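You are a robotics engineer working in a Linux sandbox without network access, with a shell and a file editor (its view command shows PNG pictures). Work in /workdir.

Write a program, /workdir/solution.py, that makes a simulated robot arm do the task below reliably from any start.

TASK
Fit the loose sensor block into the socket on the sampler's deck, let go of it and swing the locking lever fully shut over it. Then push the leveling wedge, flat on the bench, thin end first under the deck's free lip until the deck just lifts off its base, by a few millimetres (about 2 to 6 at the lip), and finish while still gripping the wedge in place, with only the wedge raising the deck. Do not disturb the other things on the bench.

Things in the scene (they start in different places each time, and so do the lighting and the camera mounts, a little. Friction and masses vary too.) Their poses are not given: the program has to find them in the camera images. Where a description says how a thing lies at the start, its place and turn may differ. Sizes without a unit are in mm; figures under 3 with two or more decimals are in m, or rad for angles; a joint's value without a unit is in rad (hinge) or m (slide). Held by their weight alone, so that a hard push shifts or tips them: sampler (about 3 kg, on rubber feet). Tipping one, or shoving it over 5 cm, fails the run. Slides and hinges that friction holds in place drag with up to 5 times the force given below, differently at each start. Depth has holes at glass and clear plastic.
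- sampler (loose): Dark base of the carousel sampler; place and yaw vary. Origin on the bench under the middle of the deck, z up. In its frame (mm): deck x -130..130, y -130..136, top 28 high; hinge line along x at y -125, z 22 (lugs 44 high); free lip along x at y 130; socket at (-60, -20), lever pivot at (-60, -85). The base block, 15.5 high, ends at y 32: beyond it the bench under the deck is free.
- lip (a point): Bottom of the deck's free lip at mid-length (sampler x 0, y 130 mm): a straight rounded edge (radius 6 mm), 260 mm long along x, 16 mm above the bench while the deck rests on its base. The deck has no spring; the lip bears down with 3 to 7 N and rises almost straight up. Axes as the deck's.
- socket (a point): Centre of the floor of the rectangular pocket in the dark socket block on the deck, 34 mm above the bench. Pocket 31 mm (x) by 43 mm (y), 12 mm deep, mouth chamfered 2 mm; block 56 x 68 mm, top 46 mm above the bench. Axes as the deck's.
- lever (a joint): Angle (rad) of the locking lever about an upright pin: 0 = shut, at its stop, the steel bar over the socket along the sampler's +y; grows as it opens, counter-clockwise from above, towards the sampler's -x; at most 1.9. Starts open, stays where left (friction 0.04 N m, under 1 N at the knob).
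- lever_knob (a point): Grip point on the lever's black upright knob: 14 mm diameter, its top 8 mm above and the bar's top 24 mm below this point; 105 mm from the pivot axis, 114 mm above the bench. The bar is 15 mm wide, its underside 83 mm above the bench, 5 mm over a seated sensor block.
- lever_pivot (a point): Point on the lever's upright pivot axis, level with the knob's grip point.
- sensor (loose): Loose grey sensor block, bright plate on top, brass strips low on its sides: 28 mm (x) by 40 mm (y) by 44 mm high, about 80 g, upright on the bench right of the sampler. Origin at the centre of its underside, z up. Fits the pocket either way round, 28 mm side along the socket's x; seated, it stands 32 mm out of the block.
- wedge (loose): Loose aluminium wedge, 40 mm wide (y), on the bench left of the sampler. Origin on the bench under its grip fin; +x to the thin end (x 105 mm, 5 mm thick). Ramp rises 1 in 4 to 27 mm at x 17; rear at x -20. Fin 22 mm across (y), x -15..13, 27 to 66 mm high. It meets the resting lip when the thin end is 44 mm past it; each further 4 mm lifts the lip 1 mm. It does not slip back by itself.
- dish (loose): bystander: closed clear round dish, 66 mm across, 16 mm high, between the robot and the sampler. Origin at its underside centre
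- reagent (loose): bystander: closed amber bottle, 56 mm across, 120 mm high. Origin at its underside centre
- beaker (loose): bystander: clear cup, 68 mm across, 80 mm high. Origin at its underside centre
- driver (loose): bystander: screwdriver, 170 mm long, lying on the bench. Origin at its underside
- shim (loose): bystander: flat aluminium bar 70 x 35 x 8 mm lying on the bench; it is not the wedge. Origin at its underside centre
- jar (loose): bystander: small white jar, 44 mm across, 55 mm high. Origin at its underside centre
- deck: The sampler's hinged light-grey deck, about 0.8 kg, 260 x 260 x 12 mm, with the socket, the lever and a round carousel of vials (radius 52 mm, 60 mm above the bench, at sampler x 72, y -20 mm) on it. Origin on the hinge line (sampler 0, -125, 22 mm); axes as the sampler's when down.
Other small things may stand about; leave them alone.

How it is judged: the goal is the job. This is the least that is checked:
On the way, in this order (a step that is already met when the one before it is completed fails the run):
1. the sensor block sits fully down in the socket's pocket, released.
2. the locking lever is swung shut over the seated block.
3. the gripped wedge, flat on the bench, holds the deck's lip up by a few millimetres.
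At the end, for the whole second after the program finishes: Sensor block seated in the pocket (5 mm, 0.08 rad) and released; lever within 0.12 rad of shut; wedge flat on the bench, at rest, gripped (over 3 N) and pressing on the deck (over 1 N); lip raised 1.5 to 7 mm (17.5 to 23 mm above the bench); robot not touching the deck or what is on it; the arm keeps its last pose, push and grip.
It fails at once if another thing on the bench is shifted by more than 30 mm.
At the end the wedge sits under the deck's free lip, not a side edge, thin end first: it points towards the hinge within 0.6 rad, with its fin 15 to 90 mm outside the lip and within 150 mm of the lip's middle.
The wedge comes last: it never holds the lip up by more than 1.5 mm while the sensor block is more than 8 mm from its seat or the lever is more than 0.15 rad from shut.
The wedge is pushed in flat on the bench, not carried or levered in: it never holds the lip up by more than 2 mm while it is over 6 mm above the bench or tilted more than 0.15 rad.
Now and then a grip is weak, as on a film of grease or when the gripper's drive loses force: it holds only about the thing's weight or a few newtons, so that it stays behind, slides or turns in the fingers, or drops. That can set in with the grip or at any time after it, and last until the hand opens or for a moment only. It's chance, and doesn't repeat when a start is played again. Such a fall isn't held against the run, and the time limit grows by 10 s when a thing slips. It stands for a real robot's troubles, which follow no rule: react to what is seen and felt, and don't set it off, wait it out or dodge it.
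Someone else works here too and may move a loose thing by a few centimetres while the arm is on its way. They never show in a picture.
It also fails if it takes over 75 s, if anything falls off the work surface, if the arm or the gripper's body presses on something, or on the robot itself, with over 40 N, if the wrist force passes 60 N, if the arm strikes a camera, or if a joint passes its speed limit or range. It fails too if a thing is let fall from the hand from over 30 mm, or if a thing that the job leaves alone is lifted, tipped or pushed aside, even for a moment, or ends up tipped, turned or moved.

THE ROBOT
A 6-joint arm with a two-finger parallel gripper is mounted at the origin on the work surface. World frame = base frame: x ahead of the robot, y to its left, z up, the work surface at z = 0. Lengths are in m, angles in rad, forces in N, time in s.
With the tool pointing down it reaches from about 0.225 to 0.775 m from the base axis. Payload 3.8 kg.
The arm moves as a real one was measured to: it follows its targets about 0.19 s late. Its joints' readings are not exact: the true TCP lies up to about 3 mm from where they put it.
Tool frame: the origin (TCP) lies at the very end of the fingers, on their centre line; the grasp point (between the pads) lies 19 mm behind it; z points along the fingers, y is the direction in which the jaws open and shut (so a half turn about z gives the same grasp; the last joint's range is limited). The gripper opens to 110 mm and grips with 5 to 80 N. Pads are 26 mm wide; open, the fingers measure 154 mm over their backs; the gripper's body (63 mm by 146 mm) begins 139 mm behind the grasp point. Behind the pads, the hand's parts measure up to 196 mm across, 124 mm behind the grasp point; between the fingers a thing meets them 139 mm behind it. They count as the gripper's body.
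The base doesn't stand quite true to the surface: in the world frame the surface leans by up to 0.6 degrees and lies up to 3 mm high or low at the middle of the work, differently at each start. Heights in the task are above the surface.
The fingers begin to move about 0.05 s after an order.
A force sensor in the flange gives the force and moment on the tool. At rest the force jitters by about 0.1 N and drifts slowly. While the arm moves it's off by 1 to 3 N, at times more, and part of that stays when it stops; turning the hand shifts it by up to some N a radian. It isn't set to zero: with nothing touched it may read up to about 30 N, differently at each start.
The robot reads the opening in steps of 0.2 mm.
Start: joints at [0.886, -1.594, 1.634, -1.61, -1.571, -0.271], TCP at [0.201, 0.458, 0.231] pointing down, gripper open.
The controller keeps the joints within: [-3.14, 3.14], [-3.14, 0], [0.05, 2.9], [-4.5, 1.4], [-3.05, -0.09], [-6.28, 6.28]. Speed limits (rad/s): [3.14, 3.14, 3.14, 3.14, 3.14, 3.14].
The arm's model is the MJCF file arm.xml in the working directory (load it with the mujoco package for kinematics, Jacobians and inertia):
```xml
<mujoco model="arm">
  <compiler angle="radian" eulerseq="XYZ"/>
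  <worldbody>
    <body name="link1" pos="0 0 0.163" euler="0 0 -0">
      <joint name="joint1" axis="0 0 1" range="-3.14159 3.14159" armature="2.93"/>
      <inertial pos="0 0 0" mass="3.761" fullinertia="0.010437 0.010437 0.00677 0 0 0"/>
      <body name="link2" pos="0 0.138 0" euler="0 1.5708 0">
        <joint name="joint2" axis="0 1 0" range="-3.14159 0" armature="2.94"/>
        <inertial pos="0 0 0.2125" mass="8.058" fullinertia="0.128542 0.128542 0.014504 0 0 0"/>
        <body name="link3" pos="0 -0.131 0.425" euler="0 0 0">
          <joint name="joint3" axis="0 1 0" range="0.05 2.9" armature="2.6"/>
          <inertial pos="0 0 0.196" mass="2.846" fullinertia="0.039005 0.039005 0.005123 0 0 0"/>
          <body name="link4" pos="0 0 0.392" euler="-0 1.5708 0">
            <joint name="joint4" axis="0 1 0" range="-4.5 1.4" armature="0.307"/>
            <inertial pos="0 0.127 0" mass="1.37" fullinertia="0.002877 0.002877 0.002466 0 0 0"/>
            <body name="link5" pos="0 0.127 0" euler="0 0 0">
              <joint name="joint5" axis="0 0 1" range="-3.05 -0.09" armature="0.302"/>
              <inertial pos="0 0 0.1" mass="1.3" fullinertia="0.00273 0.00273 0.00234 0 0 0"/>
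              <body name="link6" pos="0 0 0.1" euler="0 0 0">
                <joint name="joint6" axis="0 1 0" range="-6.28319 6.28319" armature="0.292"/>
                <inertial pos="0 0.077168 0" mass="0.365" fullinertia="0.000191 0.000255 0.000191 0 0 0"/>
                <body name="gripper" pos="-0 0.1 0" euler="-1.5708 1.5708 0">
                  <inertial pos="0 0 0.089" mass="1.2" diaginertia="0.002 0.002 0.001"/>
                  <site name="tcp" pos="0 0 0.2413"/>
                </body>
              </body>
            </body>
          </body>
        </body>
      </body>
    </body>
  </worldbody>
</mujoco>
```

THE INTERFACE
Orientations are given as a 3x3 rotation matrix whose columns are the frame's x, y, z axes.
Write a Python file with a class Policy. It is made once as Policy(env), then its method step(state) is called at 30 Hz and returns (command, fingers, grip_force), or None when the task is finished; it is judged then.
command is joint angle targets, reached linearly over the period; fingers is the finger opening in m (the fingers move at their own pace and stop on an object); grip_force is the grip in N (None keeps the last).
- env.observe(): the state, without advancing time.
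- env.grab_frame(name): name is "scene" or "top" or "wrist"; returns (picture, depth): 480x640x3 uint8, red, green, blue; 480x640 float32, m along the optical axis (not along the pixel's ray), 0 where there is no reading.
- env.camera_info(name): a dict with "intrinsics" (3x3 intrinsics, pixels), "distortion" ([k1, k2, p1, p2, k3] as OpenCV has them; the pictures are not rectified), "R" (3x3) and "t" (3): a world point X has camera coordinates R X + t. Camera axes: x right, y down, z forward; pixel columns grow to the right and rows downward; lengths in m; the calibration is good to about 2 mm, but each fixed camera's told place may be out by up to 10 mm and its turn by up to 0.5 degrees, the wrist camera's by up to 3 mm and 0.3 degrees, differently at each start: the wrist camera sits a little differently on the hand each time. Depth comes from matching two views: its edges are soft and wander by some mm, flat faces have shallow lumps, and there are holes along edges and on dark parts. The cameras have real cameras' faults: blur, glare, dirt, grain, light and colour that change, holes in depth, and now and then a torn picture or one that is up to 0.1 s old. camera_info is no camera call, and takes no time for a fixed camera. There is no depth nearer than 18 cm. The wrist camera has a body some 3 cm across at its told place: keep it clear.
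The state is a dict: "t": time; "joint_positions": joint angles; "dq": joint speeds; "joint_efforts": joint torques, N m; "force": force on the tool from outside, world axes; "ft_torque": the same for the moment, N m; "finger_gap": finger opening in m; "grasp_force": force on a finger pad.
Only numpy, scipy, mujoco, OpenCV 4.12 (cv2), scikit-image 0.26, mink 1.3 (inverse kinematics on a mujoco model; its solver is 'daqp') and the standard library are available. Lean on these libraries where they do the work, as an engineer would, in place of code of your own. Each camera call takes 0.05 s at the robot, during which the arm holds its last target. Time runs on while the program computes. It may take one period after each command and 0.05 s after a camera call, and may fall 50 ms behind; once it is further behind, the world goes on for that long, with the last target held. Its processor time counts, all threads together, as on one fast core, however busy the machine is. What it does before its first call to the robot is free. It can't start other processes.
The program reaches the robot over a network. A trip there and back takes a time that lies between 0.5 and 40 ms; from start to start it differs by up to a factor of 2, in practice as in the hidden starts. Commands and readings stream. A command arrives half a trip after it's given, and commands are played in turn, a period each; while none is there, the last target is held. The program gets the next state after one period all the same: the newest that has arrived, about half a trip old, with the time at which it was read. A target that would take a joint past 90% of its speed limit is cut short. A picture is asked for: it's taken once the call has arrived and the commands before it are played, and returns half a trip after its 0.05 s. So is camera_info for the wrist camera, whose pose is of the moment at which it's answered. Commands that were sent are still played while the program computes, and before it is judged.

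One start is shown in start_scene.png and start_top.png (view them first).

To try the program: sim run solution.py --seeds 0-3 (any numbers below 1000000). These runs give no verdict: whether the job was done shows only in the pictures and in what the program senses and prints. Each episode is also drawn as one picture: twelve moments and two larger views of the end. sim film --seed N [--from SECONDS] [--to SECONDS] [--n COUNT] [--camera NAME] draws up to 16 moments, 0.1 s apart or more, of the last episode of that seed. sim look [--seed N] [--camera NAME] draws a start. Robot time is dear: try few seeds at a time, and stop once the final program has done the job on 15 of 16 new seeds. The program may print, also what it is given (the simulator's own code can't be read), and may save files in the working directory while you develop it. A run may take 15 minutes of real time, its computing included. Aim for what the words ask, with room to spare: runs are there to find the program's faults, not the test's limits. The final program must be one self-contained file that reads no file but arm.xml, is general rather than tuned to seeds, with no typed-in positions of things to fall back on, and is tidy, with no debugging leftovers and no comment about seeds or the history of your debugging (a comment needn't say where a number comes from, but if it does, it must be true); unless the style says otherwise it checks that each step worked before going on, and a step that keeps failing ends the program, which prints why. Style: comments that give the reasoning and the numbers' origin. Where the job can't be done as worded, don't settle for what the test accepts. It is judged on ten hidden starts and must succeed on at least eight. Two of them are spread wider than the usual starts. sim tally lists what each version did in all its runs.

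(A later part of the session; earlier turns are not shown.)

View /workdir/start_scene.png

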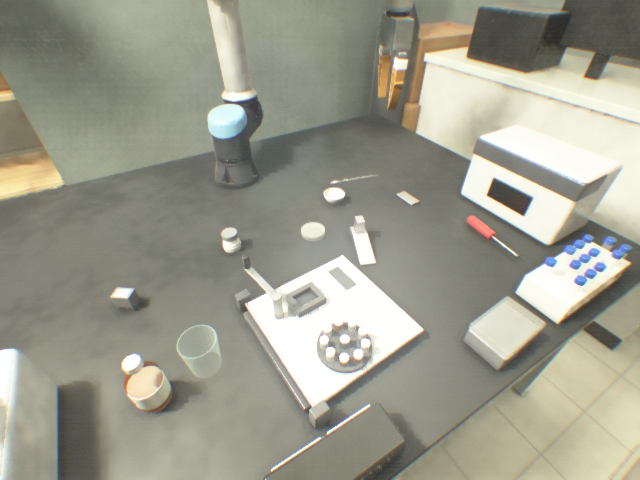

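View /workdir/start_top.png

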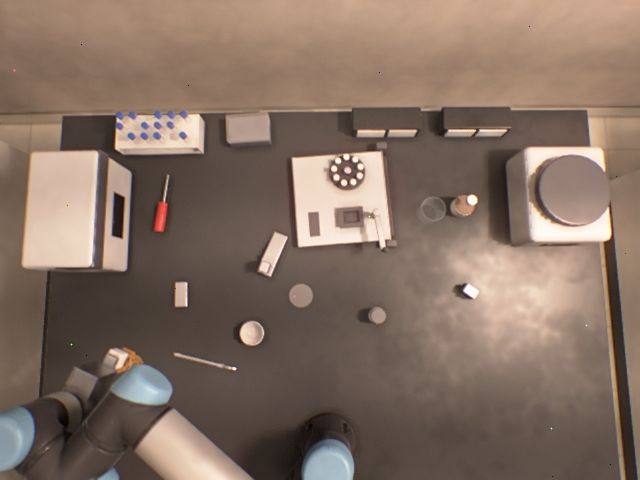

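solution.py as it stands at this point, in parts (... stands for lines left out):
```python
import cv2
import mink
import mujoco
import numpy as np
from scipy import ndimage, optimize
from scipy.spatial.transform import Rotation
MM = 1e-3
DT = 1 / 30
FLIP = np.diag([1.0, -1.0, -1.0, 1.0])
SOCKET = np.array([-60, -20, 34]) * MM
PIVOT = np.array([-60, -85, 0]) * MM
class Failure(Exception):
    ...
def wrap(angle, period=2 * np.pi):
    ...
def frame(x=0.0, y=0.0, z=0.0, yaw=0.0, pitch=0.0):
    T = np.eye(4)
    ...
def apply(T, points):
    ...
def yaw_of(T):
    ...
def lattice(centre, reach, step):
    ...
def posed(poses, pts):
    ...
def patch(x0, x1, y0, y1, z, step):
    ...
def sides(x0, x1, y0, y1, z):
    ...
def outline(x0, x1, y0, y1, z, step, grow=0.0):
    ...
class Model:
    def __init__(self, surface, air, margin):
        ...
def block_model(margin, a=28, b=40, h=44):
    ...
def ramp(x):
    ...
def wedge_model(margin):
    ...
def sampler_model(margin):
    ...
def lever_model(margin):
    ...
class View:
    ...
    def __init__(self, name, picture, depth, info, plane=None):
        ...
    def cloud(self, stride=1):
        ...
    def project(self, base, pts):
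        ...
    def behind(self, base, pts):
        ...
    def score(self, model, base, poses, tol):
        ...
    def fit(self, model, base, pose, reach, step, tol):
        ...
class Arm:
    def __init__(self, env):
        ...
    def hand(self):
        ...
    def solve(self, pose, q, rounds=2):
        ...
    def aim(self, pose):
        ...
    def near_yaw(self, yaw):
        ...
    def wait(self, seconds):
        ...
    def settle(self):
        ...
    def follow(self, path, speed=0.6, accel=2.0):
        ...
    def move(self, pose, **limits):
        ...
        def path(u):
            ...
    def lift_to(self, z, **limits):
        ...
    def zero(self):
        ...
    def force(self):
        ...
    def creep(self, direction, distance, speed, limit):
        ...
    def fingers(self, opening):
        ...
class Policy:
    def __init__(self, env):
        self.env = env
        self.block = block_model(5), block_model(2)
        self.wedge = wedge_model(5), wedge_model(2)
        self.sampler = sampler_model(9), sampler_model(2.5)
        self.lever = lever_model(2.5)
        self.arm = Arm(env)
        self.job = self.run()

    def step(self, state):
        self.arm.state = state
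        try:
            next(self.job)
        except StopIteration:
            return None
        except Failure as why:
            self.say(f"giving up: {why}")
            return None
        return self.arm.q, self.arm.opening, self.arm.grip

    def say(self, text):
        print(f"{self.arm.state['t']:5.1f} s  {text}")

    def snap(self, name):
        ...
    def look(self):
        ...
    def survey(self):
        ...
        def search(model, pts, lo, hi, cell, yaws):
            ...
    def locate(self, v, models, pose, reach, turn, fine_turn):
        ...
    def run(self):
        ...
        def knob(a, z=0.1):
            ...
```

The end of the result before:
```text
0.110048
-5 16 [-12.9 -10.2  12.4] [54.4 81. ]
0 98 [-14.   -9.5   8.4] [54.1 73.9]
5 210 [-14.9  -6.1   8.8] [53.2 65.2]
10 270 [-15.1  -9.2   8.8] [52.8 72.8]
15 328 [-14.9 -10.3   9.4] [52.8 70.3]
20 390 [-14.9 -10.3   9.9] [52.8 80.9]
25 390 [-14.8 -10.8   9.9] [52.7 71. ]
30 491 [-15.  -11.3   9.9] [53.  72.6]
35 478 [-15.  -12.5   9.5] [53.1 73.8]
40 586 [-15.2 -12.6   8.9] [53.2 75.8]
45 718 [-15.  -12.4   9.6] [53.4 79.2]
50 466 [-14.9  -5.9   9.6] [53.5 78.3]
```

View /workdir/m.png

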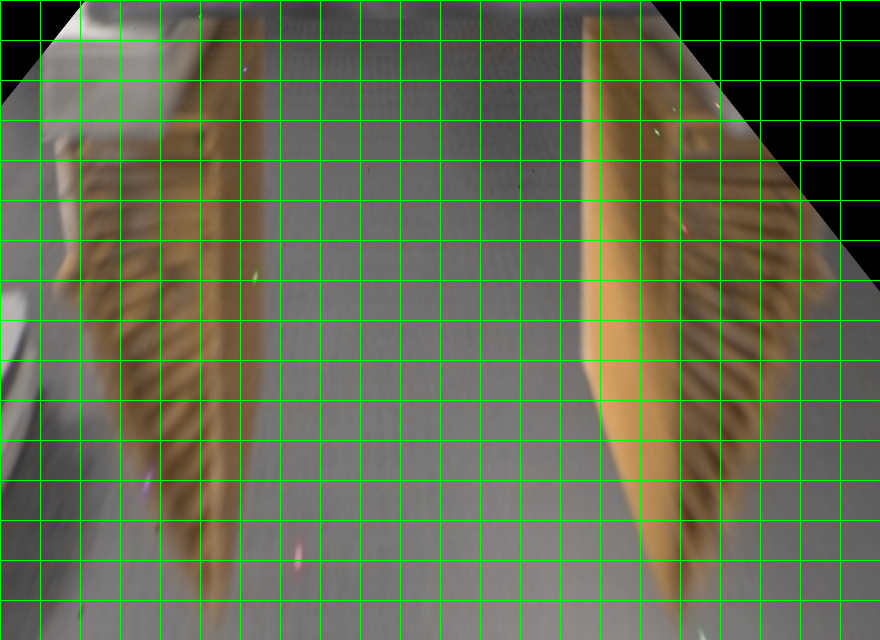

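```bash
cd /workdir; cat > solution.py <<'E'
"""Seat the sensor block, shut the lever over it, and wedge the deck up.

The top camera says roughly where things are. The wrist camera then measures each
thing just before it is touched: a depth match finds it, and the picture's edges
place it to some tenths of a millimetre. A held thing is measured in the same
picture as its goal, so the errors of the camera's mount and of the joints cancel.

A pose is (x, y, z, yaw, pitch) in m and rad. The hand's frame is the tool's turned
over, so that z is up: x runs along the pads, away from the wrist camera, and y
across the jaws. Shapes are written in mm, as the task gives them.
"""
import cv2
import mink
import mujoco
import numpy as np
from scipy import ndimage, optimize

MM = 1e-3
DT = 1 / 30
FLIP = np.diag([1.0, -1.0, -1.0, 1.0])  # hand frame <-> tool frame

# From the task, in the sampler's frame.
SOCKET = np.array([-60, -20, 34]) * MM
POCKET_DEPTH = 12 * MM
PIVOT = np.array([-60, -85, 0]) * MM
KNOB_RADIUS = 105 * MM
LIP_Y, HINGE_Y, DECK_TOP = 130 * MM, -125 * MM, 28 * MM
# The wedge's thin end is 105 mm ahead of its origin, meets the lip 44 mm in, and lifts 1 in 4.
WEDGE_NOSE, WEDGE_MEETS, WEDGE_SLOPE = 105 * MM, 44 * MM, 0.25
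LIFT = 4 * MM  # the middle of the 2 to 6 mm asked for

TRAVEL_Z = 0.15  # fingertips pass 28 mm over the tallest things, the knob and the bottle
GOOD_MATCH = 0.72


class Failure(Exception):
    """A step keeps failing: the program ends and prints why."""


class Retry(Exception):
    """This try at a step went wrong: look again and start the step over."""


# ---------------------------------------------------------------- geometry

def wrap(angle, period=2 * np.pi):
    return (angle + period / 2) % period - period / 2


def frame(x=0.0, y=0.0, z=0.0, yaw=0.0, pitch=0.0):
    """The 4x4 transform of a pose: turned about z, then about its own y."""
    c, s, cp, sp = np.cos(yaw), np.sin(yaw), np.cos(pitch), np.sin(pitch)
    return np.array([[c * cp, -s, c * sp, x], [s * cp, c, s * sp, y], [-sp, 0, cp, z], [0, 0, 0, 1]])


def pose_of(T):
    return np.array([*T[:3, 3], np.arctan2(-T[0, 1], T[1, 1]), np.arctan2(-T[2, 0], T[2, 2])])


def apply(T, points):
    return np.asarray(points) @ T[:3, :3].T + T[:3, 3]


def within(T, points):
    """The points as seen from frame T."""
    return apply(np.linalg.inv(T), points)


def posed(poses, points):
    """The points placed at each of many poses: (poses, points, 3)."""
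    x, y, z, yaw, pitch = np.asarray(poses, np.float32).T[:, :, None]
    px, py, pz = np.asarray(points, np.float32).T
    ahead, up = np.cos(pitch) * px + np.sin(pitch) * pz, np.cos(pitch) * pz - np.sin(pitch) * px
    c, s = np.cos(yaw), np.sin(yaw)
    return np.stack([x + c * ahead - s * py, y + s * ahead + c * py, z + up], -1)


def lattice(centre, reach, step):
    axes = [c + np.arange(-round(r / s), round(r / s) + 1) * s for c, r, s in zip(centre, reach, step)]
    return np.stack(np.meshgrid(*axes, indexing="ij"), -1).reshape(-1, len(axes))


def box_distance(points, half_x, half_y):
    """Distance in plan from each point to a centred rectangle, 0 inside it."""
    return np.hypot(np.maximum(np.abs(points[..., 0]) - half_x, 0), np.maximum(np.abs(points[..., 1]) - half_y, 0))


def finger_thickness(height):
    """A finger's thickness at a height over its tip, as measured in the wrist camera's picture."""
    return np.clip(5 * MM + 0.45 * height, 5 * MM, 44 * MM)


# ---------------------------------------------------------------- shapes (mm)

def patch(x0, x1, y0, y1, z, step):
    """A grid of points on a rectangle; z is a height or a function of x."""
    x, y = np.meshgrid(np.linspace(x0, x1, round((x1 - x0) / step) + 1), np.linspace(y0, y1, round((y1 - y0) / step) + 1))
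    return np.column_stack([x.ravel(), y.ravel(), z(x.ravel()) if callable(z) else np.full(x.size, z)])


def sides(x0, x1, y0, y1, z):
    """A rectangle's sides, anticlockwise: -y, +x, +y, -x."""
    corners = [np.array([x, y, z(x) if callable(z) else z], float) for x, y in ((x0, y0), (x1, y0), (x1, y1), (x0, y1))]
    return list(zip(corners, corners[1:] + corners[:1]))


def outline(x0, x1, y0, y1, z, step, grow):
    return np.vstack([np.linspace(a, b, max(2, round(np.linalg.norm(b - a) / step)), endpoint=False)
                      for a, b in sides(x0 - grow, x1 + grow, y0 - grow, y1 + grow, z)])


def edge_pieces(segments, length, bright_inside):
    """Cut anticlockwise edges into pieces: (centre, span along it, direction from bright to dark)."""
    pieces = []
    for a, b in segments:
        along = (b - a) / np.linalg.norm(b - a)
        a, b = a + 2 * along, b - 2 * along  # blur rounds the corners
        n = max(2, round(np.linalg.norm(b - a) / length))
        out = np.array([along[1], -along[0], 0]) / np.hypot(*along[:2]) * (1 if bright_inside else -1)
        pieces += [[(a + (b - a) * (i + 0.5) / n) * MM, (b - a) / n * MM, out] for i in range(n)]
    return pieces


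class Template:
    """What depth should show of a thing: points on its top faces and points in the air beside them.

    Both keep a margin from the edges, where depth is soft. Each group of points counts equally.
    """

    def __init__(self, surface, air, margin):
        groups = surface + air
        self.points = (np.vstack(groups) * MM).astype(np.float32)
        self.weight = np.concatenate([np.full(len(g), 1 / len(g) / len(groups), np.float32) for g in groups])
        self.n_surface = sum(map(len, surface))
        self.margin = margin * MM


class Block:
    """The sensor block resting with these sizes along x, y and z; the jaws close along y."""
    hand_yaw = 0.0
    turn_step = 0.04  # moves a corner by about 1 mm
    grip = 30.0

    def __init__(self, length, width, height):
        self.size = (length, width, height)
        self.width, self.top = width * MM, height * MM
        self.tip = 17 * MM  # fingertips stay 5 mm over the socket when it is 12 mm in
        self.rough, self.fine = self.template(5), self.template(2)
        # The bright plate lies 4 mm inside the top face's edges, as measured in the pictures.
        plate = sides(4 - length / 2, length / 2 - 4, 4 - width / 2, width / 2 - 4, height)
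        self.edges = np.array(edge_pieces(plate, 5, True)) if height == 44 else None
        self.sole = patch(-length / 2, length / 2, -width / 2, width / 2, 0, 12) * MM

    def template(self, margin):
        a, b, h = self.size
        face, step = (-a / 2, a / 2, -b / 2, b / 2, h), 2 * margin
        top = np.vstack([outline(*face, step, -margin), patch(-a / 5, a / 5, -b / 5, b / 5, h, step)])
        return Template([top], [outline(*face, step, margin)], margin)


class Wedge:
    hand_yaw = np.pi  # the wrist camera rides over the thin end, where it sees the lip
    turn_step = 0.015
    grip = 50.0  # the fin is short and most of the wedge hangs out in front of it
    width, top = 22 * MM, 66 * MM
    tip = 35 * MM  # the pads cover most of the fin and stay 8 mm over the ramp

    def __init__(self):
        self.rough, self.fine = self.template(5), self.template(2)
        self.edges = np.array(edge_pieces(sides(17, 105, -20, 20, self.ramp)[:3], 10, True))
        self.sole = patch(-20, 105, -20, 20, 0, 15) * MM

    @staticmethod
    def ramp(x):
        return 5 + (105 - x) * WEDGE_SLOPE

    def template(self, margin):
        fin, step = (-15, 13, -11, 11, 66), 2.5 * margin
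        flanks = np.vstack([patch(17, 85, y, y, self.ramp, step) for y in (-20 - margin, 20 + margin)])
        return Template([outline(*fin, step, -margin), outline(20, 105, -20, 20, self.ramp, 2 * step, -margin)],
                        [outline(*fin, step, margin), flanks], margin)


class Sampler:
    turn_step = 0.012
    DECK, SOCKET_BLOCK, POCKET = (-130, 130, -100, 136, 28), (-88, -32, -54, 14, 46), (-75.5, -44.5, -41.5, 1.5, 46)

    def __init__(self):
        self.rough, self.fine = self.template(8), self.template(2.5)
        # The hinge side is left out: the hinge hides the deck's edge there.
        self.edges = np.array(edge_pieces(sides(*self.DECK)[1:], 20, True)
                              + edge_pieces(sides(*self.SOCKET_BLOCK) + sides(*self.POCKET), 8, False))
        self.bar = Template([patch(-5, 5, 15, 90, 90, 5)], [np.vstack([patch(x, x, 20, 90, 90, 5) for x in (-10, 10)])], 2.5)

    def template(self, margin):
        step = 2.5 * margin
        inner, outer = (outline(*self.DECK, 4 * step, grow) for grow in (-margin, margin))
        return Template([inner[inner[:, 1] > -90], patch(-110, 110, 45, 115, 28, 35), outline(*self.SOCKET_BLOCK, step, -min(margin, 6))],
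                        [outer[outer[:, 1] > -90], outline(*self.SOCKET_BLOCK, step, margin)], margin)


# ---------------------------------------------------------------- seeing

class View:
    """One rectified picture with its depth, and the bench as this view sees it.

    `bench` takes points given with heights over the bench to the world. Fitting it in
    each view takes out the bench's lean and most of the camera's error in height.
    """

    def __init__(self, picture, depth, info, hand=None):
        K, distortion = np.asarray(info["intrinsics"], float), np.asarray(info["distortion"], float)
        maps = cv2.initUndistortRectifyMap(K, distortion, None, K, depth.shape[::-1], cv2.CV_32FC1)
        self.picture = cv2.remap(picture, *maps, cv2.INTER_LINEAR)
        self.grey = cv2.GaussianBlur(cv2.cvtColor(self.picture, cv2.COLOR_RGB2GRAY).astype(np.float32), (0, 0), 0.7)
        self.depth = cv2.remap(cv2.medianBlur(depth, 3), *maps, cv2.INTER_NEAREST)  # the median fills one-pixel holes
        R, t = np.asarray(info["R"], float), np.asarray(info["t"], float)
        self.eye, self.P, self.unproject = -R.T @ t, K @ np.column_stack([R, t]), np.linalg.inv(K @ R)
        self.hand = hand
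        self.bench = self.fit_bench()

    def rays(self, rows, columns):
        return np.column_stack([columns, rows, np.ones(len(rows))]) @ self.unproject.T

    def cloud(self, stride, keep=True):
        rows, columns = (i * stride for i in np.nonzero(((self.depth > 0) & keep)[::stride, ::stride]))
        return self.eye + self.rays(rows, columns) * self.depth[rows, columns, None]

    def fit_bench(self):
        pts = self.cloud(6)
        pts = pts[(np.abs(pts[:, 2]) < 0.025) & (pts[:, 0] > 0.1)]
        if len(pts) < 100:
            raise Retry("the camera does not show the bench")
        A = np.column_stack([pts[:, :2], np.ones(len(pts))])
        plane = np.array([0, 0, np.percentile(pts[:, 2], 10)])
        for band in (0.010, 0.006, 0.004, 0.003):
            on = np.abs(A @ plane - pts[:, 2]) < band
            plane = np.linalg.lstsq(A[on], pts[on, 2], rcond=None)[0]
        bench = np.eye(4)
        bench[2, [0, 1, 3]] = plane
        return bench

    def things(self):
        """Points of whatever stands on the bench, with heights over it; the fingers are left out."""
        steep = cv2.morphologyEx(self.depth, cv2.MORPH_GRADIENT, np.ones((3, 3))) > 0.02  # smeared between two surfaces
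        pts = self.cloud(2, ~steep)
        pts = within(self.bench, pts[within(self.hand, pts)[:, 2] < -0.015])
        return pts[pts[:, 2] > 0.005]

    def project(self, base, points):
        P = (self.P @ base).astype(np.float32)
        h = points.astype(np.float32, copy=False) @ P[:, :3].T + P[:, 3]
        return h[..., 0] / h[..., 2], h[..., 1] / h[..., 2], h[..., 2]

    def behind(self, base, points):
        """How far behind each point (an m x n x 3 array) the seen surface lies, and whether one is seen."""
        u, v, z = self.project(base, points)
        depth = cv2.remap(self.depth, u, v, cv2.INTER_NEAREST)
        return depth - z, depth > 0

    def score(self, template, base, poses, tol):
        """Agreement with depth, 0 to 1, of each pose. Points that are hidden or in holes count about half."""
        scores, n = [], template.n_surface
        for i in range(0, len(poses), 1000):
            r, seen = self.behind(base, posed(poses[i:i + 1000], template.points))
            r /= np.float32(tol)
            solid = np.where(seen[:, :n] & (r[:, :n] > -3), 1 / (1 + (r[:, :n] ** 2) ** 2), 0.4)
            air = np.where(seen[:, n:] & (r[:, n:] > -2), np.clip(r[:, n:] - 0.3, 0, 1), 0.6)
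            scores.append(solid @ template.weight[:n] + air @ template.weight[n:])
        return np.concatenate(scores)

    def match(self, template, base, pose, reach, step, tol):
        """The best pose of a lattice and its score. The margins make the peak flat, so take its middle."""
        poses = lattice(pose, reach, step)
        s = self.score(template, base, poses, tol)
        near = (np.abs(poses - poses[s.argmax()]) < 3.1 * np.asarray(step)).all(1)
        weight = np.exp((s - s.max()) / 0.01) * near
        return weight @ poses / weight.sum(), s.max()

    def snap_to_edges(self, edges, base, pose, turn=True):
        """Shift and turn a pose, in its own plane, until the edges lie on steps in brightness."""
        pose = np.array(pose)
        for reach in (4 * MM, 2 * MM):
            across = np.arange(-reach, reach + 1e-6, 0.25 * MM)
            centre, span, out = (edges[:, None, None, i] for i in range(3))
            pts = centre + np.linspace(-0.4, 0.4, 7)[:, None, None] * span + across[:, None] * out
            u, v, _ = self.project(base @ frame(*pose), pts)
            profile = ndimage.map_coordinates(self.grey, [v, u], order=1, cval=np.nan).mean(1)
            fall = np.nan_to_num(-np.gradient(profile, across / MM, axis=1))
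            peak = fall.argmax(1)
            hidden, seen = (a[0] for a in self.behind(base, posed([pose], edges[:, 0])))
            # 2.5 grey levels per mm is above the grain and the soft shadows.
            ok = (fall.max(1) > 2.5) & (peak > 0) & (peak < len(across) - 1) & ~(seen & (hidden < -0.008))
            if ok.sum() < 6:
                break
            p, n = edges[ok, 0], edges[ok, 2]
            A = np.column_stack([n[:, :2], (p[:, 0] * n[:, 1] - p[:, 1] * n[:, 0]) * turn])
            # A weak pull to the depth match holds any direction that no visible edge pins down.
            A, b = np.vstack([A, np.diag([0.2, 0.2, 0.004])]), np.r_[across[peak[ok]] / MM, 0, 0, 0]
            d = optimize.least_squares(lambda d: A @ d - b, np.zeros(3), lambda d: A, loss="soft_l1", f_scale=0.4, x_scale="jac").x * MM
            pose[:3] += frame(*pose)[:3, :2] @ d[:2]
            pose[3] += d[2]
        return pose

    def level(self, template, base, pose):
        """Correct a pose's height and pitch to the depth of its top faces."""
        pts = posed([pose], template.points[:template.n_surface])
        r, seen = (a[0] for a in self.behind(base, pts))
        ok = seen & (np.abs(r) < 0.004)
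        if ok.sum() < 10:
            return pose
        world = apply(base, pts[0, ok])
        rise = within(base, world + (world - self.eye) * (r[ok] / self.project(base, pts)[2][0, ok])[:, None])
        local = within(frame(*pose), rise)
        rise = local[:, 2] - template.points[:template.n_surface][ok, 2]
        fit = optimize.least_squares(lambda c: (c[0] + c[1] * local[:, 0] - rise) / MM, [0, 0], loss="soft_l1", f_scale=0.5).x
        # Pitch about the top face, so that it stays where it was found.
        top = template.points[:template.n_surface, 2].mean()
        return pose_of(frame(*pose) @ frame(z=top + fit[0], pitch=-fit[1]) @ frame(z=-top))

    def locate(self, thing, pose, reach, turn):
        """Pose and score of a thing that stands near `pose`, level with the bench."""
        coarse, t = thing.rough.margin, thing.turn_step
        pose, _ = self.match(thing.rough, self.bench, pose, (reach, reach, 0, turn, 0), (coarse, coarse, 1, 4 * t, 1), 0.005)
        for _ in range(2):
            pose, score = self.match(thing.fine, self.bench, pose, (0.006, 0.006, 0, 5 * t, 0), (0.0015, 0.0015, 1, t, 1), 0.003)
        if thing.edges is not None:
            pose = self.snap_to_edges(thing.edges, self.bench, pose)
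        return pose, score

    def in_hand(self, thing):
        """Pose in the hand of the thing between the jaws, which may have slid or turned, and its score."""
        pose, hand = np.array([0, 0, -thing.tip, thing.hand_yaw, 0]), self.hand
        step = np.array([0.002, 0.002, 0.002, 1, 2 * thing.turn_step])
        best, score = self.match(thing.fine, hand, pose, (0.006, 0.004, 0.006, 0, 0), step, 0.003)
        if score < GOOD_MATCH:
            best, _ = self.match(thing.rough, hand, pose - [0, 0, 0.006, 0, 0], (0.024, 0, 0.02, 0, 0.6), (0.003, 1, 0.002, 1, 0.05), 0.003)
        best, score = self.match(thing.fine, hand, best, step * (3, 2, 2, 0, 2), step / 2, 0.002)
        for _ in range(2):
            best = self.level(thing.fine, hand, best)
            best = self.snap_to_edges(thing.edges, hand, best, turn=False)
        return best, score


class Clutter:
    """What stands on the bench, from the fixed cameras: points, and a height map for carrying things over."""
    CELL, CORNER, SHAPE = 0.005, np.array([-0.2, -1.0]), (260, 400)

    def __init__(self, top, scene):
        pts = within(top.bench, top.cloud(1))
        # Under 12 mm is the top camera's noise; over 140 mm is the arm, or the machines at the bench's ends.
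        self.points = pts[(pts[:, 2] > 0.012) & (pts[:, 2] < 0.14) & (pts[:, 0] > 0.05)]
        # Glass leaves wide holes in depth. It may be anywhere along their rays that the scene camera can't see through.
        holes = cv2.morphologyEx((top.depth == 0).astype(np.uint8), cv2.MORPH_OPEN, np.ones((6, 6)))
        rays = top.rays(*np.nonzero(holes))
        heights = np.arange(0.016, 0.1, 0.016)[:, None, None]
        glass = top.eye + rays * (heights - top.eye[2]) / rays[:, 2:]
        glass = glass[:, np.hypot(glass[0, :, 0], glass[0, :, 1]) < 0.9][:, :30000]
        if glass.size:
            r, seen = scene.behind(np.eye(4), glass)
            glass = glass[~(seen & (r > 0.015))]
        self.unseen = glass.reshape(-1, 3)  # what the wrist camera's depth would miss too

    def heights(self, xy, margin):
        pts = np.vstack([self.points, self.unseen])
        grid = np.zeros(self.SHAPE)
        np.maximum.at(grid, self.cells(pts), pts[:, 2])
        return ndimage.maximum_filter(grid, 2 * round(margin / self.CELL) + 1)[self.cells(xy)]

    def cells(self, xy):
        index = np.clip(np.rint((xy[..., :2] - self.CORNER) / self.CELL).astype(int), 0, np.array(self.SHAPE) - 1)
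        return index[..., 0], index[..., 1]

    def forget(self, thing, pose):
        """Drop the points of a thing that is to be moved; 15 mm covers the top camera's blur."""
        low, high = thing.sole.min(0), thing.sole.max(0)
        local = within(frame(*pose), self.points) - (low + high) / 2
        self.points = self.points[box_distance(local, *(high - low)[:2] / 2) > 0.015]


# ---------------------------------------------------------------- moving

class Arm:
    """Holds the targets. Its motions are generators that yield once per control period."""

    def __init__(self, env):
        self.config = mink.Configuration(mujoco.MjModel.from_xml_path("arm.xml"))
        self.task = mink.FrameTask("tcp", "site", position_cost=1.0, orientation_cost=1.0)
        self.state = env.observe()
        self.q = np.array(self.state["joint_positions"])
        self.pose = pose_of(self.hand())
        self.opening, self.grip = 0.11, 30.0
        self.held_gap = None  # the finger gap while something is held
        self.bias = np.array(self.state["force"])

    def hand(self):
        """The hand's frame by the joint readings."""
        self.config.update(np.asarray(self.state["joint_positions"]))
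        return self.config.get_transform_frame_to_world("tcp", "site").as_matrix() @ FLIP

    def solve(self, pose, q, rounds):
        self.task.set_target(mink.SE3.from_matrix(frame(*pose) @ FLIP))
        self.config.update(q)
        for _ in range(rounds):
            self.config.integrate_inplace(mink.solve_ik(self.config, [self.task], 1.0, "daqp", 1e-8), 1.0)
        return self.config.q.copy()

    def aim(self, pose):
        self.pose = np.array(pose, float)
        self.q = self.solve(self.pose, self.q, 2)

    def unwound(self, pose):
        """The pose with its yaw reached the short way, unless the last joint would near its limit."""
        pose = np.array(pose, float)
        turn = wrap(pose[3] - self.pose[3])
        last_joint = self.q[5] - turn + np.arctan2(pose[1], pose[0]) - np.arctan2(self.pose[1], self.pose[0])
        pose[3] = self.pose[3] + turn + (2 * np.pi * np.sign(last_joint) if abs(last_joint) > 5.5 else 0)
        return pose

    def line(self, pose):
        """The straight path to a pose, bent outwards where it would pass close to the base."""
        a, b = self.pose.copy(), self.unwound(pose)
        inner = min(0.3, np.hypot(*a[:2]), np.hypot(*b[:2]))

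        def path(u):
            p = a + u * (b - a)
            p[:2] *= max(1.0, inner / np.hypot(*p[:2]))
            return p
        return path

    def follow(self, path, speed=0.7, accel=2.0, limit=None):
        """Run along path(0..1) with minimum jerk, whose peak speed is 1.875 and peak acceleration 5.8."""
        poses, qs = np.array([path(u) for u in np.linspace(0, 1, 9)]), [self.q]
        for p in poses[1:]:
            qs.append(self.solve(p, qs[-1], 3))
        length = np.linalg.norm(np.diff(poses[:, :3], axis=0), axis=1).sum()
        turn = np.abs(np.diff(qs, axis=0)).max() * 8
        # 2.3 rad/s is three quarters of the joints' limit.
        seconds = max(1.875 * length / speed, np.sqrt(5.8 * length / accel), 1.875 * turn / 2.3, np.sqrt(5.8 * turn / 10), 0.1)
        n = int(np.ceil(seconds / DT))
        for u in np.arange(1, n + 1) / n:
            self.aim(path(u ** 3 * (10 - 15 * u + 6 * u * u)))
            yield
            if limit and np.linalg.norm(self.force()) > limit:
                self.halt()
                raise Retry("the hand met something on its way")

    def move(self, pose, **limits):
        yield from self.follow(self.line(pose), **limits)

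    def move_z(self, z, **limits):
        yield from self.move([*self.pose[:2], z, *self.pose[3:]], **limits)

    def halt(self):
        """Pull the target back to where the hand is: it runs 0.19 s ahead."""
        self.aim(self.unwound(pose_of(self.hand())))

    def settle(self):
        for _ in range(25):
            if np.abs(self.state["joint_positions"] - self.q).max() < 0.001:
                break
            yield

    def tare(self):
        """Zero the force at rest: it reads an offset that shifts with every move."""
        yield from self.settle()
        forces = []
        for _ in range(3):
            yield
            forces.append(self.state["force"])
        self.bias = np.mean(forces, axis=0)

    def force(self):
        return self.state["force"] - self.bias

    def creep(self, direction, distance, speed, limit, coast=True):
        """Go straight at a steady speed; stop and return True if the force against it passes the limit."""
        direction, start = np.asarray(direction, float), self.pose.copy()
        n = max(1, int(np.ceil(distance / speed / DT)))
        for i in range(1, n + (8 if coast else 0) + 1):  # the arm arrives some periods after its target
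            self.aim(start + np.r_[direction * distance * min(1, i / n), 0, 0])
            yield
            if -self.force() @ direction > limit:
                self.aim(start + np.r_[direction * ((self.hand()[:3, 3] - start[:3]) @ direction), 0, 0])
                return True
        return False

    def fingers(self, opening):
        """Move the fingers and wait until they stop."""
        self.opening, self.held_gap = opening, None
        gaps = []
        while len(gaps) < 7 or (np.ptp(gaps[-3:]) > 0.3 * MM and len(gaps) < 60):
            yield
            gaps.append(self.state["finger_gap"])

    def dropped(self):
        return self.held_gap is not None and self.state["finger_gap"] < self.held_gap - 4 * MM

    def grip_is_weak(self):
        return self.state["grasp_force"] < 0.4 * self.grip


# ---------------------------------------------------------------- the job

class Policy:
    def __init__(self, env):
        self.env = env
        self.sampler, self.wedge = Sampler(), Wedge()
        self.upright, self.crosswise = Block(40, 28, 44), Block(28, 40, 44)
        self.arm = Arm(env)
        self.home = self.arm.pose.copy()
        self.job = self.run()

    def step(self, state):
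        arm = self.arm
        arm.state = state
        try:
            if arm.dropped():
                arm.held_gap = None
                self.job.throw(Retry("it slipped out of the fingers"))
            else:
                next(self.job)
        except StopIteration:
            return None
        except Failure as why:
            self.say(f"giving up: {why}")
            return None
        return arm.q, arm.opening, arm.grip

    def say(self, text):
        print(f"{self.arm.state['t']:5.1f} s  {text}")

    def run(self):
        yield from self.persist("find the things", self.first_look)
        yield from self.persist("seat the block", self.seat_block)
        yield from self.persist("shut the lever", self.shut_lever)
        yield from self.persist("look over the bench at the lip", self.choose_lane)
        yield from self.persist("wedge the deck", self.set_wedge)
        self.say("done")

    def persist(self, name, step, tries=5):
        for _ in range(tries):
            try:
                return (yield from step())
            except Retry as why:
                self.say(f"{name}: {why}")
                reason = why
        raise Failure(f"could not {name} in {tries} tries; the last time {reason}")

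    # ------------------------------------------------------------ looking

    def fixed_view(self, name, count):
        frames = [self.env.grab_frame(name) for _ in range(count)]
        # The median cuts the grain and outvotes a torn frame.
        return View(frames[-1][0], np.median([depth for _, depth in frames], axis=0), self.env.camera_info(name))

    def look(self):
        """A wrist view, taken at rest."""
        yield from self.arm.settle()
        yield
        view = View(*self.env.grab_frame("wrist"), self.env.camera_info("wrist"), self.arm.hand())
        self.bench = view.bench
        return view

    def world(self, pose):
        """A pose whose z is a height over the bench, in the world."""
        return np.r_[apply(self.bench, pose[:3]), pose[3:]]

    def on_sampler(self, x, y, z, yaw=0.0):
        return self.world(pose_of(frame(*self.sampler_pose) @ frame(x, y, z, yaw)))

    @staticmethod
    def search(view, thing, points, height, spread, cell, turn, z=0.0):
        """The best pose for a thing, tried at every turn at every place where something has its height."""
        xy = np.unique(np.rint(points[np.abs(points[:, 2] - height) < spread, :2] / cell), axis=0) * cell
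        if not len(xy):
            return None, 0.0
        yaws = np.arange(0, 2 * np.pi, turn)
        poses = np.zeros((len(xy) * len(yaws), 5))
        poses[:, :2], poses[:, 2], poses[:, 3] = np.repeat(xy, len(yaws), 0), z, np.tile(yaws, len(xy))
        best = poses[view.score(thing.rough, view.bench, poses, 0.008).argmax()]
        return view.match(thing.rough, view.bench, best, (0.009, 0.009, 0, 0.1, 0), (0.003, 0.003, 1, 0.025, 1), 0.008)

    def off_sampler(self, points):
        """Which points are clear of the deck and of the hinge's lugs, which look like the block."""
        local = within(frame(*self.sampler_pose), points)
        lugs = box_distance(local - [0, HINGE_Y, 0], 0.165, 0.018) == 0
        return (box_distance(local, 0.135, 0.14) > 0) & ~lugs

    def survey(self):
        """Find everything roughly, from the fixed cameras."""
        top = self.fixed_view("top", 3)
        self.bench, self.clutter = top.bench, Clutter(top, self.fixed_view("scene", 1))
        pts = self.clutter.points
        pts = pts[np.abs(np.hypot(pts[:, 0], pts[:, 1]) - 0.52) < 0.32]  # the arm's reach, and a little more
        pose, score = self.search(top, self.sampler, pts, DECK_TOP, 0.006, 0.012, 0.1)
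        if score < GOOD_MATCH:
            raise Retry("the top camera does not show the sampler")
        self.sampler_pose = pose
        self.lever_angle, _ = self.find_lever(top, 0.008)
        # The thin black knob shows badly in depth, so enter it by its known place.
        knob = apply(frame(*pose) @ frame(*PIVOT, self.lever_angle), np.array([[0, KNOB_RADIUS, 0.122], [0, KNOB_RADIUS, 0.1]]))
        self.clutter.points = np.vstack([self.clutter.points, knob])
        pts = pts[self.off_sampler(pts)]
        self.wedge_pose, score = self.search(top, self.wedge, pts, 0.06, 0.014, 0.006, 0.13)
        if score < 0.76:
            self.wedge_pose = None
        else:
            self.clutter.forget(self.wedge, self.wedge_pose)
            pts = pts[np.hypot(*(pts[:, :2] - self.wedge_pose[:2]).T) > 0.04]
        self.block_pose, score2 = self.search(top, self.upright, pts, 0.043, 0.007, 0.005, 0.26)
        if score2 < GOOD_MATCH:
            self.block_pose = None
        else:
            self.clutter.forget(self.upright, self.block_pose)
        self.say(f"DBG top {pose.round(3)} lever {self.lever_angle:.2f} wedge {self.wedge_pose} {score:.2f} block {self.block_pose} {score2:.2f}")

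    def first_look(self):
        yield
        self.survey()

    def find_lever(self, view, tol=0.004):
        base = view.bench @ frame(*self.sampler_pose)
        pose, score = view.match(self.sampler.bar, base, [*PIVOT, 0.95, 0], (0, 0, 0, 1.1, 0), (1, 1, 1, 0.01, 1), tol)
        return pose[3], score

    def find_sampler(self, view, reach=0.048):
        pose, score = view.locate(self.sampler, self.sampler_pose, reach, 0.2 if reach > 0.02 else 0.05)
        self.say(f"DBG sampler {pose.round(4)} {score:.2f}")
        if score < 0.58:  # the fingers hide much of it, and hidden points count half
            raise Retry("the sampler is not where it was")
        self.sampler_pose = pose

    # ------------------------------------------------------------ handling

    def rise(self):
        if self.arm.pose[2] < TRAVEL_Z - 0.005:
            yield from self.arm.move_z(TRAVEL_Z)

    def hover(self, xy, yaw):
        """Look down on a spot: 45 mm to the camera's side of the fingers it is in plain view."""
        yield from self.rise()
        yield from self.arm.move([xy[0] + 0.045 * np.cos(yaw), xy[1] + 0.045 * np.sin(yaw), TRAVEL_Z, yaw, 0])
        return (yield from self.look())

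    def grasp_pose(self, thing, pose):
        return self.world(pose + [0, 0, thing.tip, thing.hand_yaw, 0])

    def finger_room(self, thing, pose, obstacles):
        """The least distance from the fingers, just clear of the thing on both sides, to anything else."""
        local = within(frame(*pose), obstacles)
        own = (box_distance(local, thing.sole[:, 0].max(), thing.width / 2) < 0.007) & (local[:, 2] < thing.top + 0.008)
        local = local[~own & (local[:, 2] > thing.tip - 0.005)]
        return box_distance(local, 0.014, thing.width / 2 + finger_thickness(local[:, 2] - thing.tip)).min(initial=1.0)

    def take(self, thing, pose, play):
        """Grip a thing from above, coming down with `play` between it and each finger."""
        arm = self.arm
        arm.opening, arm.grip = thing.width + 2 * play, thing.grip
        above = np.array([0, 0, thing.top - thing.tip + 0.008, 0, 0])
        target = self.grasp_pose(thing, pose)
        yield from arm.move([*target[:2], arm.pose[2], *target[3:]])
        yield from arm.move(target + above)
        # Someone may have moved it since the last look.
        view = yield from self.look()
        seen, score = view.locate(thing, pose, 0.01, 4 * thing.turn_step)
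        self.say(f"DBG close {seen.round(4)} {score:.2f}")
        if score < GOOD_MATCH or np.linalg.norm(seen[:2] - pose[:2]) > 0.008:
            raise Retry("it is no longer where it was")
        yield from arm.move(self.grasp_pose(thing, seen) + above)
        yield from arm.tare()
        # Slowly until the fingertips are past its top, where they might land on it.
        if (yield from arm.creep((0, 0, -1), 0.016, 0.03, 6, coast=False)) or (yield from arm.creep((0, 0, -1), above[2] - 0.016, 0.05, 6)):
            raise Retry("a finger landed on something")
        yield from arm.fingers(0.0)
        gap = arm.state["finger_gap"]
        self.say(f"DBG grip {gap:.4f} {arm.state['grasp_force']:.1f}")
        if abs(gap - thing.width) > 0.005 or arm.grip_is_weak():
            yield from arm.fingers(thing.width + 2 * play)
            raise Retry(f"the grip is bad ({gap / MM:.0f} mm wide)")
        arm.held_gap = gap
        return seen

    def held_pose(self, view, thing):
        held, score = view.in_hand(thing)
        self.say(f"DBG held {held.round(4)} {score:.2f} gf {self.arm.state['grasp_force']:.1f}")
        if score < 0.6:
            raise Retry("the camera does not show it in the fingers")
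        if abs(held[4]) < 0.04:  # within the measurement's noise: it hangs as it stood
            held = pose_of(frame(*held) @ frame(z=thing.top, pitch=-held[4]) @ frame(z=-thing.top))
        return held

    def lift_off(self, thing):
        """Lift a gripped thing a little and see that it came along; if not, put it back."""
        arm = self.arm
        start = arm.pose[2]
        yield from arm.move_z(start + 0.012, accel=0.5)
        held = self.held_pose((yield from self.look()), thing)
        if arm.grip_is_weak() or held[2] < -thing.tip - 0.006 or abs(held[4]) > 0.12:
            yield from arm.tare()
            yield from arm.creep((0, 0, -1), 0.012, 0.015, 4)
            yield from arm.fingers(thing.width + 0.014)
            raise Retry("it slides in the fingers")
        return held

    def carry(self, thing, held, goal):
        """Carry a thing to the hand pose `goal`, no higher than what stands in the way demands."""
        arm = self.arm
        fingers = [[x, s * (thing.width / 2 + finger_thickness(z)), z] for x in (-0.014, 0.014) for s in (-1, 1) for z in np.arange(0, 0.11, 0.02)]
        body = np.vstack([apply(frame(*held), thing.sole), fingers])
        path = arm.line(goal)
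        swept = posed([path(u) for u in np.linspace(0, 1, 40)], body)
        # 20 mm aside covers the top camera's errors; 18 mm below leaves room for the thing to sag.
        z = max((self.clutter.heights(swept, 0.02) - body[:, 2]).max() + 0.018, goal[2], arm.pose[2])
        self.say(f"DBG carry at {z:.3f}")
        yield from arm.move_z(z, accel=1.2)
        yield from arm.move([*goal[:2], z, *goal[3:]], speed=0.45, accel=1.2)
        if z > goal[2]:
            yield from arm.move(goal, accel=1.2)

    # ------------------------------------------------------------ the block

    def find_block(self):
        arm = self.arm
        if self.block_pose is None:
            yield from self.rise()
            yield from arm.move(self.home)
            yield from arm.settle()
            self.survey()
            if self.block_pose is None:
                raise Retry("the top camera does not show the block")
        arm.opening = 0.11
        view = yield from self.hover(self.block_pose, -np.pi)
        pts = view.things()
        near = pts[(np.hypot(*(pts[:, :2] - self.block_pose[:2]).T) < 0.1) & self.off_sampler(pts)]
        pose, score = self.search(view, self.upright, near, 0.044, 0.003, 0.005, 0.26)
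        if pose is not None:
            pose, score = view.locate(self.upright, pose, 0.005, 0.16)
        self.say(f"DBG block {pose} {score:.2f}")
        if score < GOOD_MATCH:
            self.block_pose = None
            raise Retry("the wrist camera does not show the block")
        self.block_pose = pose
        return pose, np.vstack([pts, self.clutter.unseen])

    def seat_block(self):
        arm = self.arm
        pose, obstacles = yield from self.find_block()
        # Across the narrow side leaves more room at the socket; take the other grip only for room here.
        block, seat_yaw = self.upright, np.pi / 2
        room = self.finger_room(block, pose, obstacles)
        other = self.finger_room(self.crosswise, pose + [0, 0, 0, np.pi / 2, 0], obstacles)
        self.say(f"DBG room {room:.3f} {other:.3f}")
        if room < 0.016 and other > room:
            block, seat_yaw, room, pose = self.crosswise, 0.0, other, pose + [0, 0, 0, np.pi / 2, 0]
        # Of the two half turns, take the one on the way to the turn needed at the socket.
        midway = arm.pose[3] + wrap(self.sampler_pose[3] + seat_yaw - arm.pose[3]) / 2
        pose[3] = midway + wrap(pose[3] - midway, np.pi)
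        yield from self.take(block, pose, np.clip(room / 2, 0.005, 0.01))
        held = yield from self.lift_off(block)

        # Stop 55 mm short of the socket, which is then in plain view, and 10 mm over the carousel.
        seat = frame(*SOCKET, seat_yaw)
        lookout = seat @ frame(0.055, 0, 0.036 + block.tip)
        yield from self.carry(block, held, self.on_sampler(*pose_of(lookout)[:4]))
        nudge = np.zeros(5)
        for attempt in range(4):
            view = yield from self.look()
            self.find_sampler(view)
            held = self.held_pose(view, block)
            floor = self.on_sampler(*SOCKET, seat_yaw)
            target = pose_of(frame(*floor) @ np.linalg.inv(frame(*held))) + nudge
            start = target + [0, 0, POCKET_DEPTH + 0.005, 0, 0]
            yield from arm.move([*start[:2], max(arm.pose[2], start[2]), *start[3:]], accel=1.2)
            yield from arm.move(start, accel=1.2)
            yield from arm.tare()
            hit = yield from arm.creep((0, 0, -1), POCKET_DEPTH + 0.008, 0.01, 4)
            push = arm.force()
            view = yield from self.look()
            short = (view.hand @ frame(*self.held_pose(view, block)))[2, 3] - floor[2]
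            self.say(f"DBG insert {hit} short {short:.4f} {push.round(1)}")
            if short < 0.003:
                break
            # On the rim it would topple if let go. The chamfer pushes it towards the pocket: go that way.
            sideways = np.hypot(*push[:2])
            angle = np.arctan2(push[1], push[0]) if sideways > 1.5 else attempt * 2.1
            nudge[:2] = 0.002 * np.array([np.cos(angle), np.sin(angle)])
            self.say("the block stopped on the socket's rim")
            yield from arm.move_z(self.on_sampler(*pose_of(lookout)[:4])[2], accel=1.2)
            yield from arm.move(self.on_sampler(*pose_of(lookout)[:4]), accel=1.2)
        else:
            raise Failure("the block will not go into the socket")
        yield from arm.fingers(block.width + 0.01)

        view = yield from self.look_at_lever()
        base = view.bench @ frame(*self.sampler_pose)
        pose, score = view.match(self.upright.fine, base, [*SOCKET, np.pi / 2, 0], (0.004, 0.004, 0.012, 0, 0), (0.001,) * 5, 0.002)
        self.say(f"DBG seated {(pose[:3] - SOCKET).round(4)} {score:.2f}")
        if score < GOOD_MATCH or pose[2] > SOCKET[2] + 0.003:
            raise Retry("the released block is not down in the pocket")
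        self.say("the block is seated")

    # ------------------------------------------------------------ the lever

    def at_knob(self, angle, z):
        """The hand around the knob with its jaws along the knob's travel, the camera over the bar."""
        x, y, _ = apply(frame(*PIVOT, angle), [0, KNOB_RADIUS, 0])
        return self.on_sampler(x, y, z, angle + np.pi / 2)

    def look_at_lever(self):
        yield from self.rise()
        self.arm.opening = 0.04
        yield from self.arm.move(self.at_knob(self.lever_angle, TRAVEL_Z))
        view = yield from self.look()
        self.find_sampler(view)
        angle, score = self.find_lever(view)
        self.say(f"DBG lever {angle:.3f} {score:.2f}")
        if score < GOOD_MATCH:
            raise Retry("the wrist camera does not show the lever")
        self.lever_angle = angle
        return view

    def shut_lever(self):
        """Cage the knob without squeezing it: then an error in the arc's radius can't drag the sampler."""
        arm = self.arm
        if arm.pose[2] < TRAVEL_Z - 0.02:
            yield from arm.fingers(0.04)
            yield from self.look_at_lever()
        z = 0.1  # 10 mm over the bar, 22 mm down the knob
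        opened, nearly = self.lever_angle, 0.03
        yield from arm.move(self.at_knob(opened, z + 0.03))
        yield from arm.tare()
        if (yield from arm.creep((0, 0, -1), 0.03, 0.04, 6)):
            raise Retry("a finger landed on the knob")
        arm.opening = 0.02
        start = arm.pose[3]

        def swing(u):
            pose = self.at_knob(opened + u * (nearly - opened), z)
            pose[3] = start + u * (nearly - opened)
            return pose
        yield from arm.follow(swing, speed=0.2, limit=18)  # its friction is at most 2 N at the knob
        # Feel for the stop: the cage's play and the fingers' give leave it some 6 mm further on.
        yield from arm.tare()
        hit = yield from arm.creep(frame(*self.sampler_pose)[:3, 0], 0.018, 0.01, 4)
        yield from arm.fingers(0.04)
        self.lever_angle = 0.0
        yield from self.look_at_lever()
        if self.lever_angle > 0.05:
            raise Retry(f"it is still {self.lever_angle:.2f} rad open")
        self.say(f"the lever is shut {hit}")

    # ------------------------------------------------------------ the wedge

    def choose_lane(self):
        """Choose where along the lip the wedge goes in: in the middle, unless something lies in the way."""
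        arm = self.arm
        yield from self.rise()
        arm.opening = 0.11
        yield from arm.move(self.on_sampler(0, 0.28, TRAVEL_Z, np.pi / 2))
        view = yield from self.look()
        pts = view.things()
        if self.wedge_pose is not None:
            pose, score = view.locate(self.wedge, self.wedge_pose, 0.04, 0.3)
            pose = pose if score > GOOD_MATCH else self.wedge_pose
            pts = pts[box_distance(within(frame(*pose), pts) - [0.0425, 0, 0], 0.0625, 0.02) > 0.015]
        local = within(frame(*self.sampler_pose), np.vstack([pts, self.clutter.unseen]))
        local = local[local[:, 1] > LIP_Y + 0.02]
        lanes = np.arange(-0.09, 0.091, 0.01)
        room = np.array([box_distance(local - [x, 0.21, 0], 0.02, 0.065).min(initial=1.0) for x in lanes])
        reach = np.array([np.hypot(*self.on_sampler(x, 0.25, 0)[:2]) for x in lanes])
        merit = np.minimum(room, 0.03) - 0.05 * np.abs(lanes) - 0.3 * np.maximum(reach - 0.73, 0)
        self.lane = lanes[merit.argmax()]
        self.say(f"DBG lane {self.lane:.2f} room {room[merit.argmax()]:.3f} reach {reach[merit.argmax()]:.3f}")

    def find_wedge(self):
        arm = self.arm
        if self.wedge_pose is None:
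            yield from self.rise()
            yield from arm.move(self.home * [1, -1, 1, 0, 0] + [0, 0, 0, arm.pose[3], 0])  # out of the top camera's way
            yield from arm.settle()
            self.survey()
            if self.wedge_pose is None:
                raise Retry("the top camera does not show the wedge")
        arm.opening = 0.11
        view = yield from self.hover(self.wedge_pose, self.wedge_pose[3] + np.pi)
        pts = view.things()
        near = pts[(np.hypot(*(pts[:, :2] - self.wedge_pose[:2]).T) < 0.12) & self.off_sampler(pts)]
        pose, score = self.search(view, self.wedge, near, 0.066, 0.003, 0.005, 0.1)
        if pose is not None:
            pose, score = view.locate(self.wedge, pose, 0.005, 0.06)
        self.say(f"DBG wedge {pose} {score:.2f}")
        if score < GOOD_MATCH:
            self.wedge_pose = None
            raise Retry("the wrist camera does not show the wedge")
        self.wedge_pose = pose
        return pose

    def deck_height(self, view):
        """Height of the deck's top over the bench just behind the lip, scaled to the lip."""
        y = 0.112
        local = within(view.bench @ frame(*self.sampler_pose), view.cloud(2))
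        strip = local[(box_distance(local - [0, y, 0], 0.11, 0.01) == 0) & (np.abs(local[:, 2] - DECK_TOP) < 0.015), 2]
        if len(strip) < 50:
            raise Retry("the wrist camera does not show the deck")
        return (np.median(strip) - DECK_TOP) * (LIP_Y - HINGE_Y) / (y - HINGE_Y)

    def wedge_on_sampler(self, view):
        """The held wedge's pose in the hand and in the sampler's frame."""
        held = self.held_pose(view, self.wedge)
        self.find_sampler(view, 0.016)
        self.wedge_pose = pose_of(np.linalg.inv(view.bench) @ view.hand @ frame(*held))
        local = pose_of(np.linalg.inv(frame(*self.sampler_pose)) @ frame(*self.wedge_pose))
        self.wedge_pose[[2, 4]] = 0
        return held, local

    def slide(self, distance, speed):
        """Slide the wedge along the bench towards the hinge, easing up if it bears down hard."""
        arm = self.arm
        direction = -(self.bench @ frame(*self.sampler_pose))[:3, 1]
        n = int(np.ceil(abs(distance) / speed / DT))
        for _ in range(n):
            ease = np.clip((arm.force()[2] - 6) * 0.01 * MM, 0, 0.1 * MM)
            arm.aim(arm.pose + np.r_[direction * distance / n + [0, 0, ease], 0, 0])
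            yield
            if np.hypot(*arm.force()[:2]) > 18:  # lifting the lip takes under 10 N
                arm.halt()
                yield from arm.fingers(self.wedge.width + 0.02)
                raise Retry("the wedge is stuck")

    def set_wedge(self):
        arm, wedge = self.arm, self.wedge
        pose = yield from self.find_wedge()
        pose = yield from self.take(wedge, pose, 0.01)
        local = pose_of(np.linalg.inv(frame(*self.sampler_pose)) @ frame(*pose))
        lined_up = abs(wrap(local[3] + np.pi / 2)) < 0.15 and abs(local[0]) < 0.1 and local[1] < LIP_Y + WEDGE_NOSE + 0.03
        if not lined_up:
            # If its thin end lies under the deck, draw it out before lifting it.
            nose = np.array([[WEDGE_NOSE, y, 0] for y in (-0.02, 0, 0.02)])
            back = 0.0
            while box_distance(apply(frame(*local), nose - [back, 0, 0]), 0.13, 0.136).min() < 0.008:
                back += 0.005
            if back:
                yield from arm.creep(-frame(*pose)[:3, 0], back, 0.04, 18)
            held = yield from self.lift_off(wedge)
            # Set it down with the thin end 12 mm outside the deck's edge.
            start = self.on_sampler(self.lane, 0.148 + WEDGE_NOSE, 0.0, -np.pi / 2)
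            self.wedge_pose = start * [1, 1, 0, 1, 1]
            above = pose_of(frame(*start) @ np.linalg.inv(frame(*held))) + [0, 0, 0.03, 0, 0]
            yield from self.carry(wedge, held, above)
            view = yield from self.look()
            held, local = self.wedge_on_sampler(view)
            self.rest = self.deck_height(view)
            start = self.on_sampler(self.lane, 0.148 + WEDGE_NOSE, 0.005, -np.pi / 2)
            yield from arm.move(pose_of(frame(*start) @ np.linalg.inv(frame(*held))), accel=1.2)
            yield from arm.tare()
            hit = yield from arm.creep((0, 0, -1), 0.01, 0.008, 3)
            self.say(f"DBG down {hit} rest {self.rest:.4f}")
        for _ in range(4):
            view = yield from self.look()
            held, local = self.wedge_on_sampler(view)
            by_place = (LIP_Y - (local[1] - WEDGE_NOSE) - WEDGE_MEETS) * WEDGE_SLOPE
            lift = self.deck_height(view) - self.rest
            self.say(f"DBG local {local.round(4)} by place {by_place:.4f} lift {lift:.4f} f {arm.force().round(1)}")
            if arm.grip_is_weak() or abs(held[0]) > 0.008 or abs(local[4]) > 0.04 or local[2] > 0.003:
                yield from arm.fingers(wedge.width + 0.02)
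                raise Retry("it has slipped in the fingers")
            if abs(lift - LIFT) < 1 * MM:
                self.say(f"the lip is up by {lift / MM:.1f} mm")
                return
            # Once the lip is up, its own height is the surest measure of how far there is to go.
            distance = (LIFT - (lift if lift > 1 * MM else by_place)) / WEDGE_SLOPE
            free = max(distance - LIFT / WEDGE_SLOPE - 0.004, 0)
            yield from self.slide(free, 0.04)
            yield from self.slide(distance - free, 0.02)
        raise Retry("the lip will not come to its height")
E
sed -i 's/^        self.arm = Arm(env)/        self.rest = 0.0\n&/' solution.py
cat > mk.sh <<'E'
cat solution.py rec.py $2 > dev.py; sim run dev.py --seeds $1
E
sh mk.sh 3-4
```

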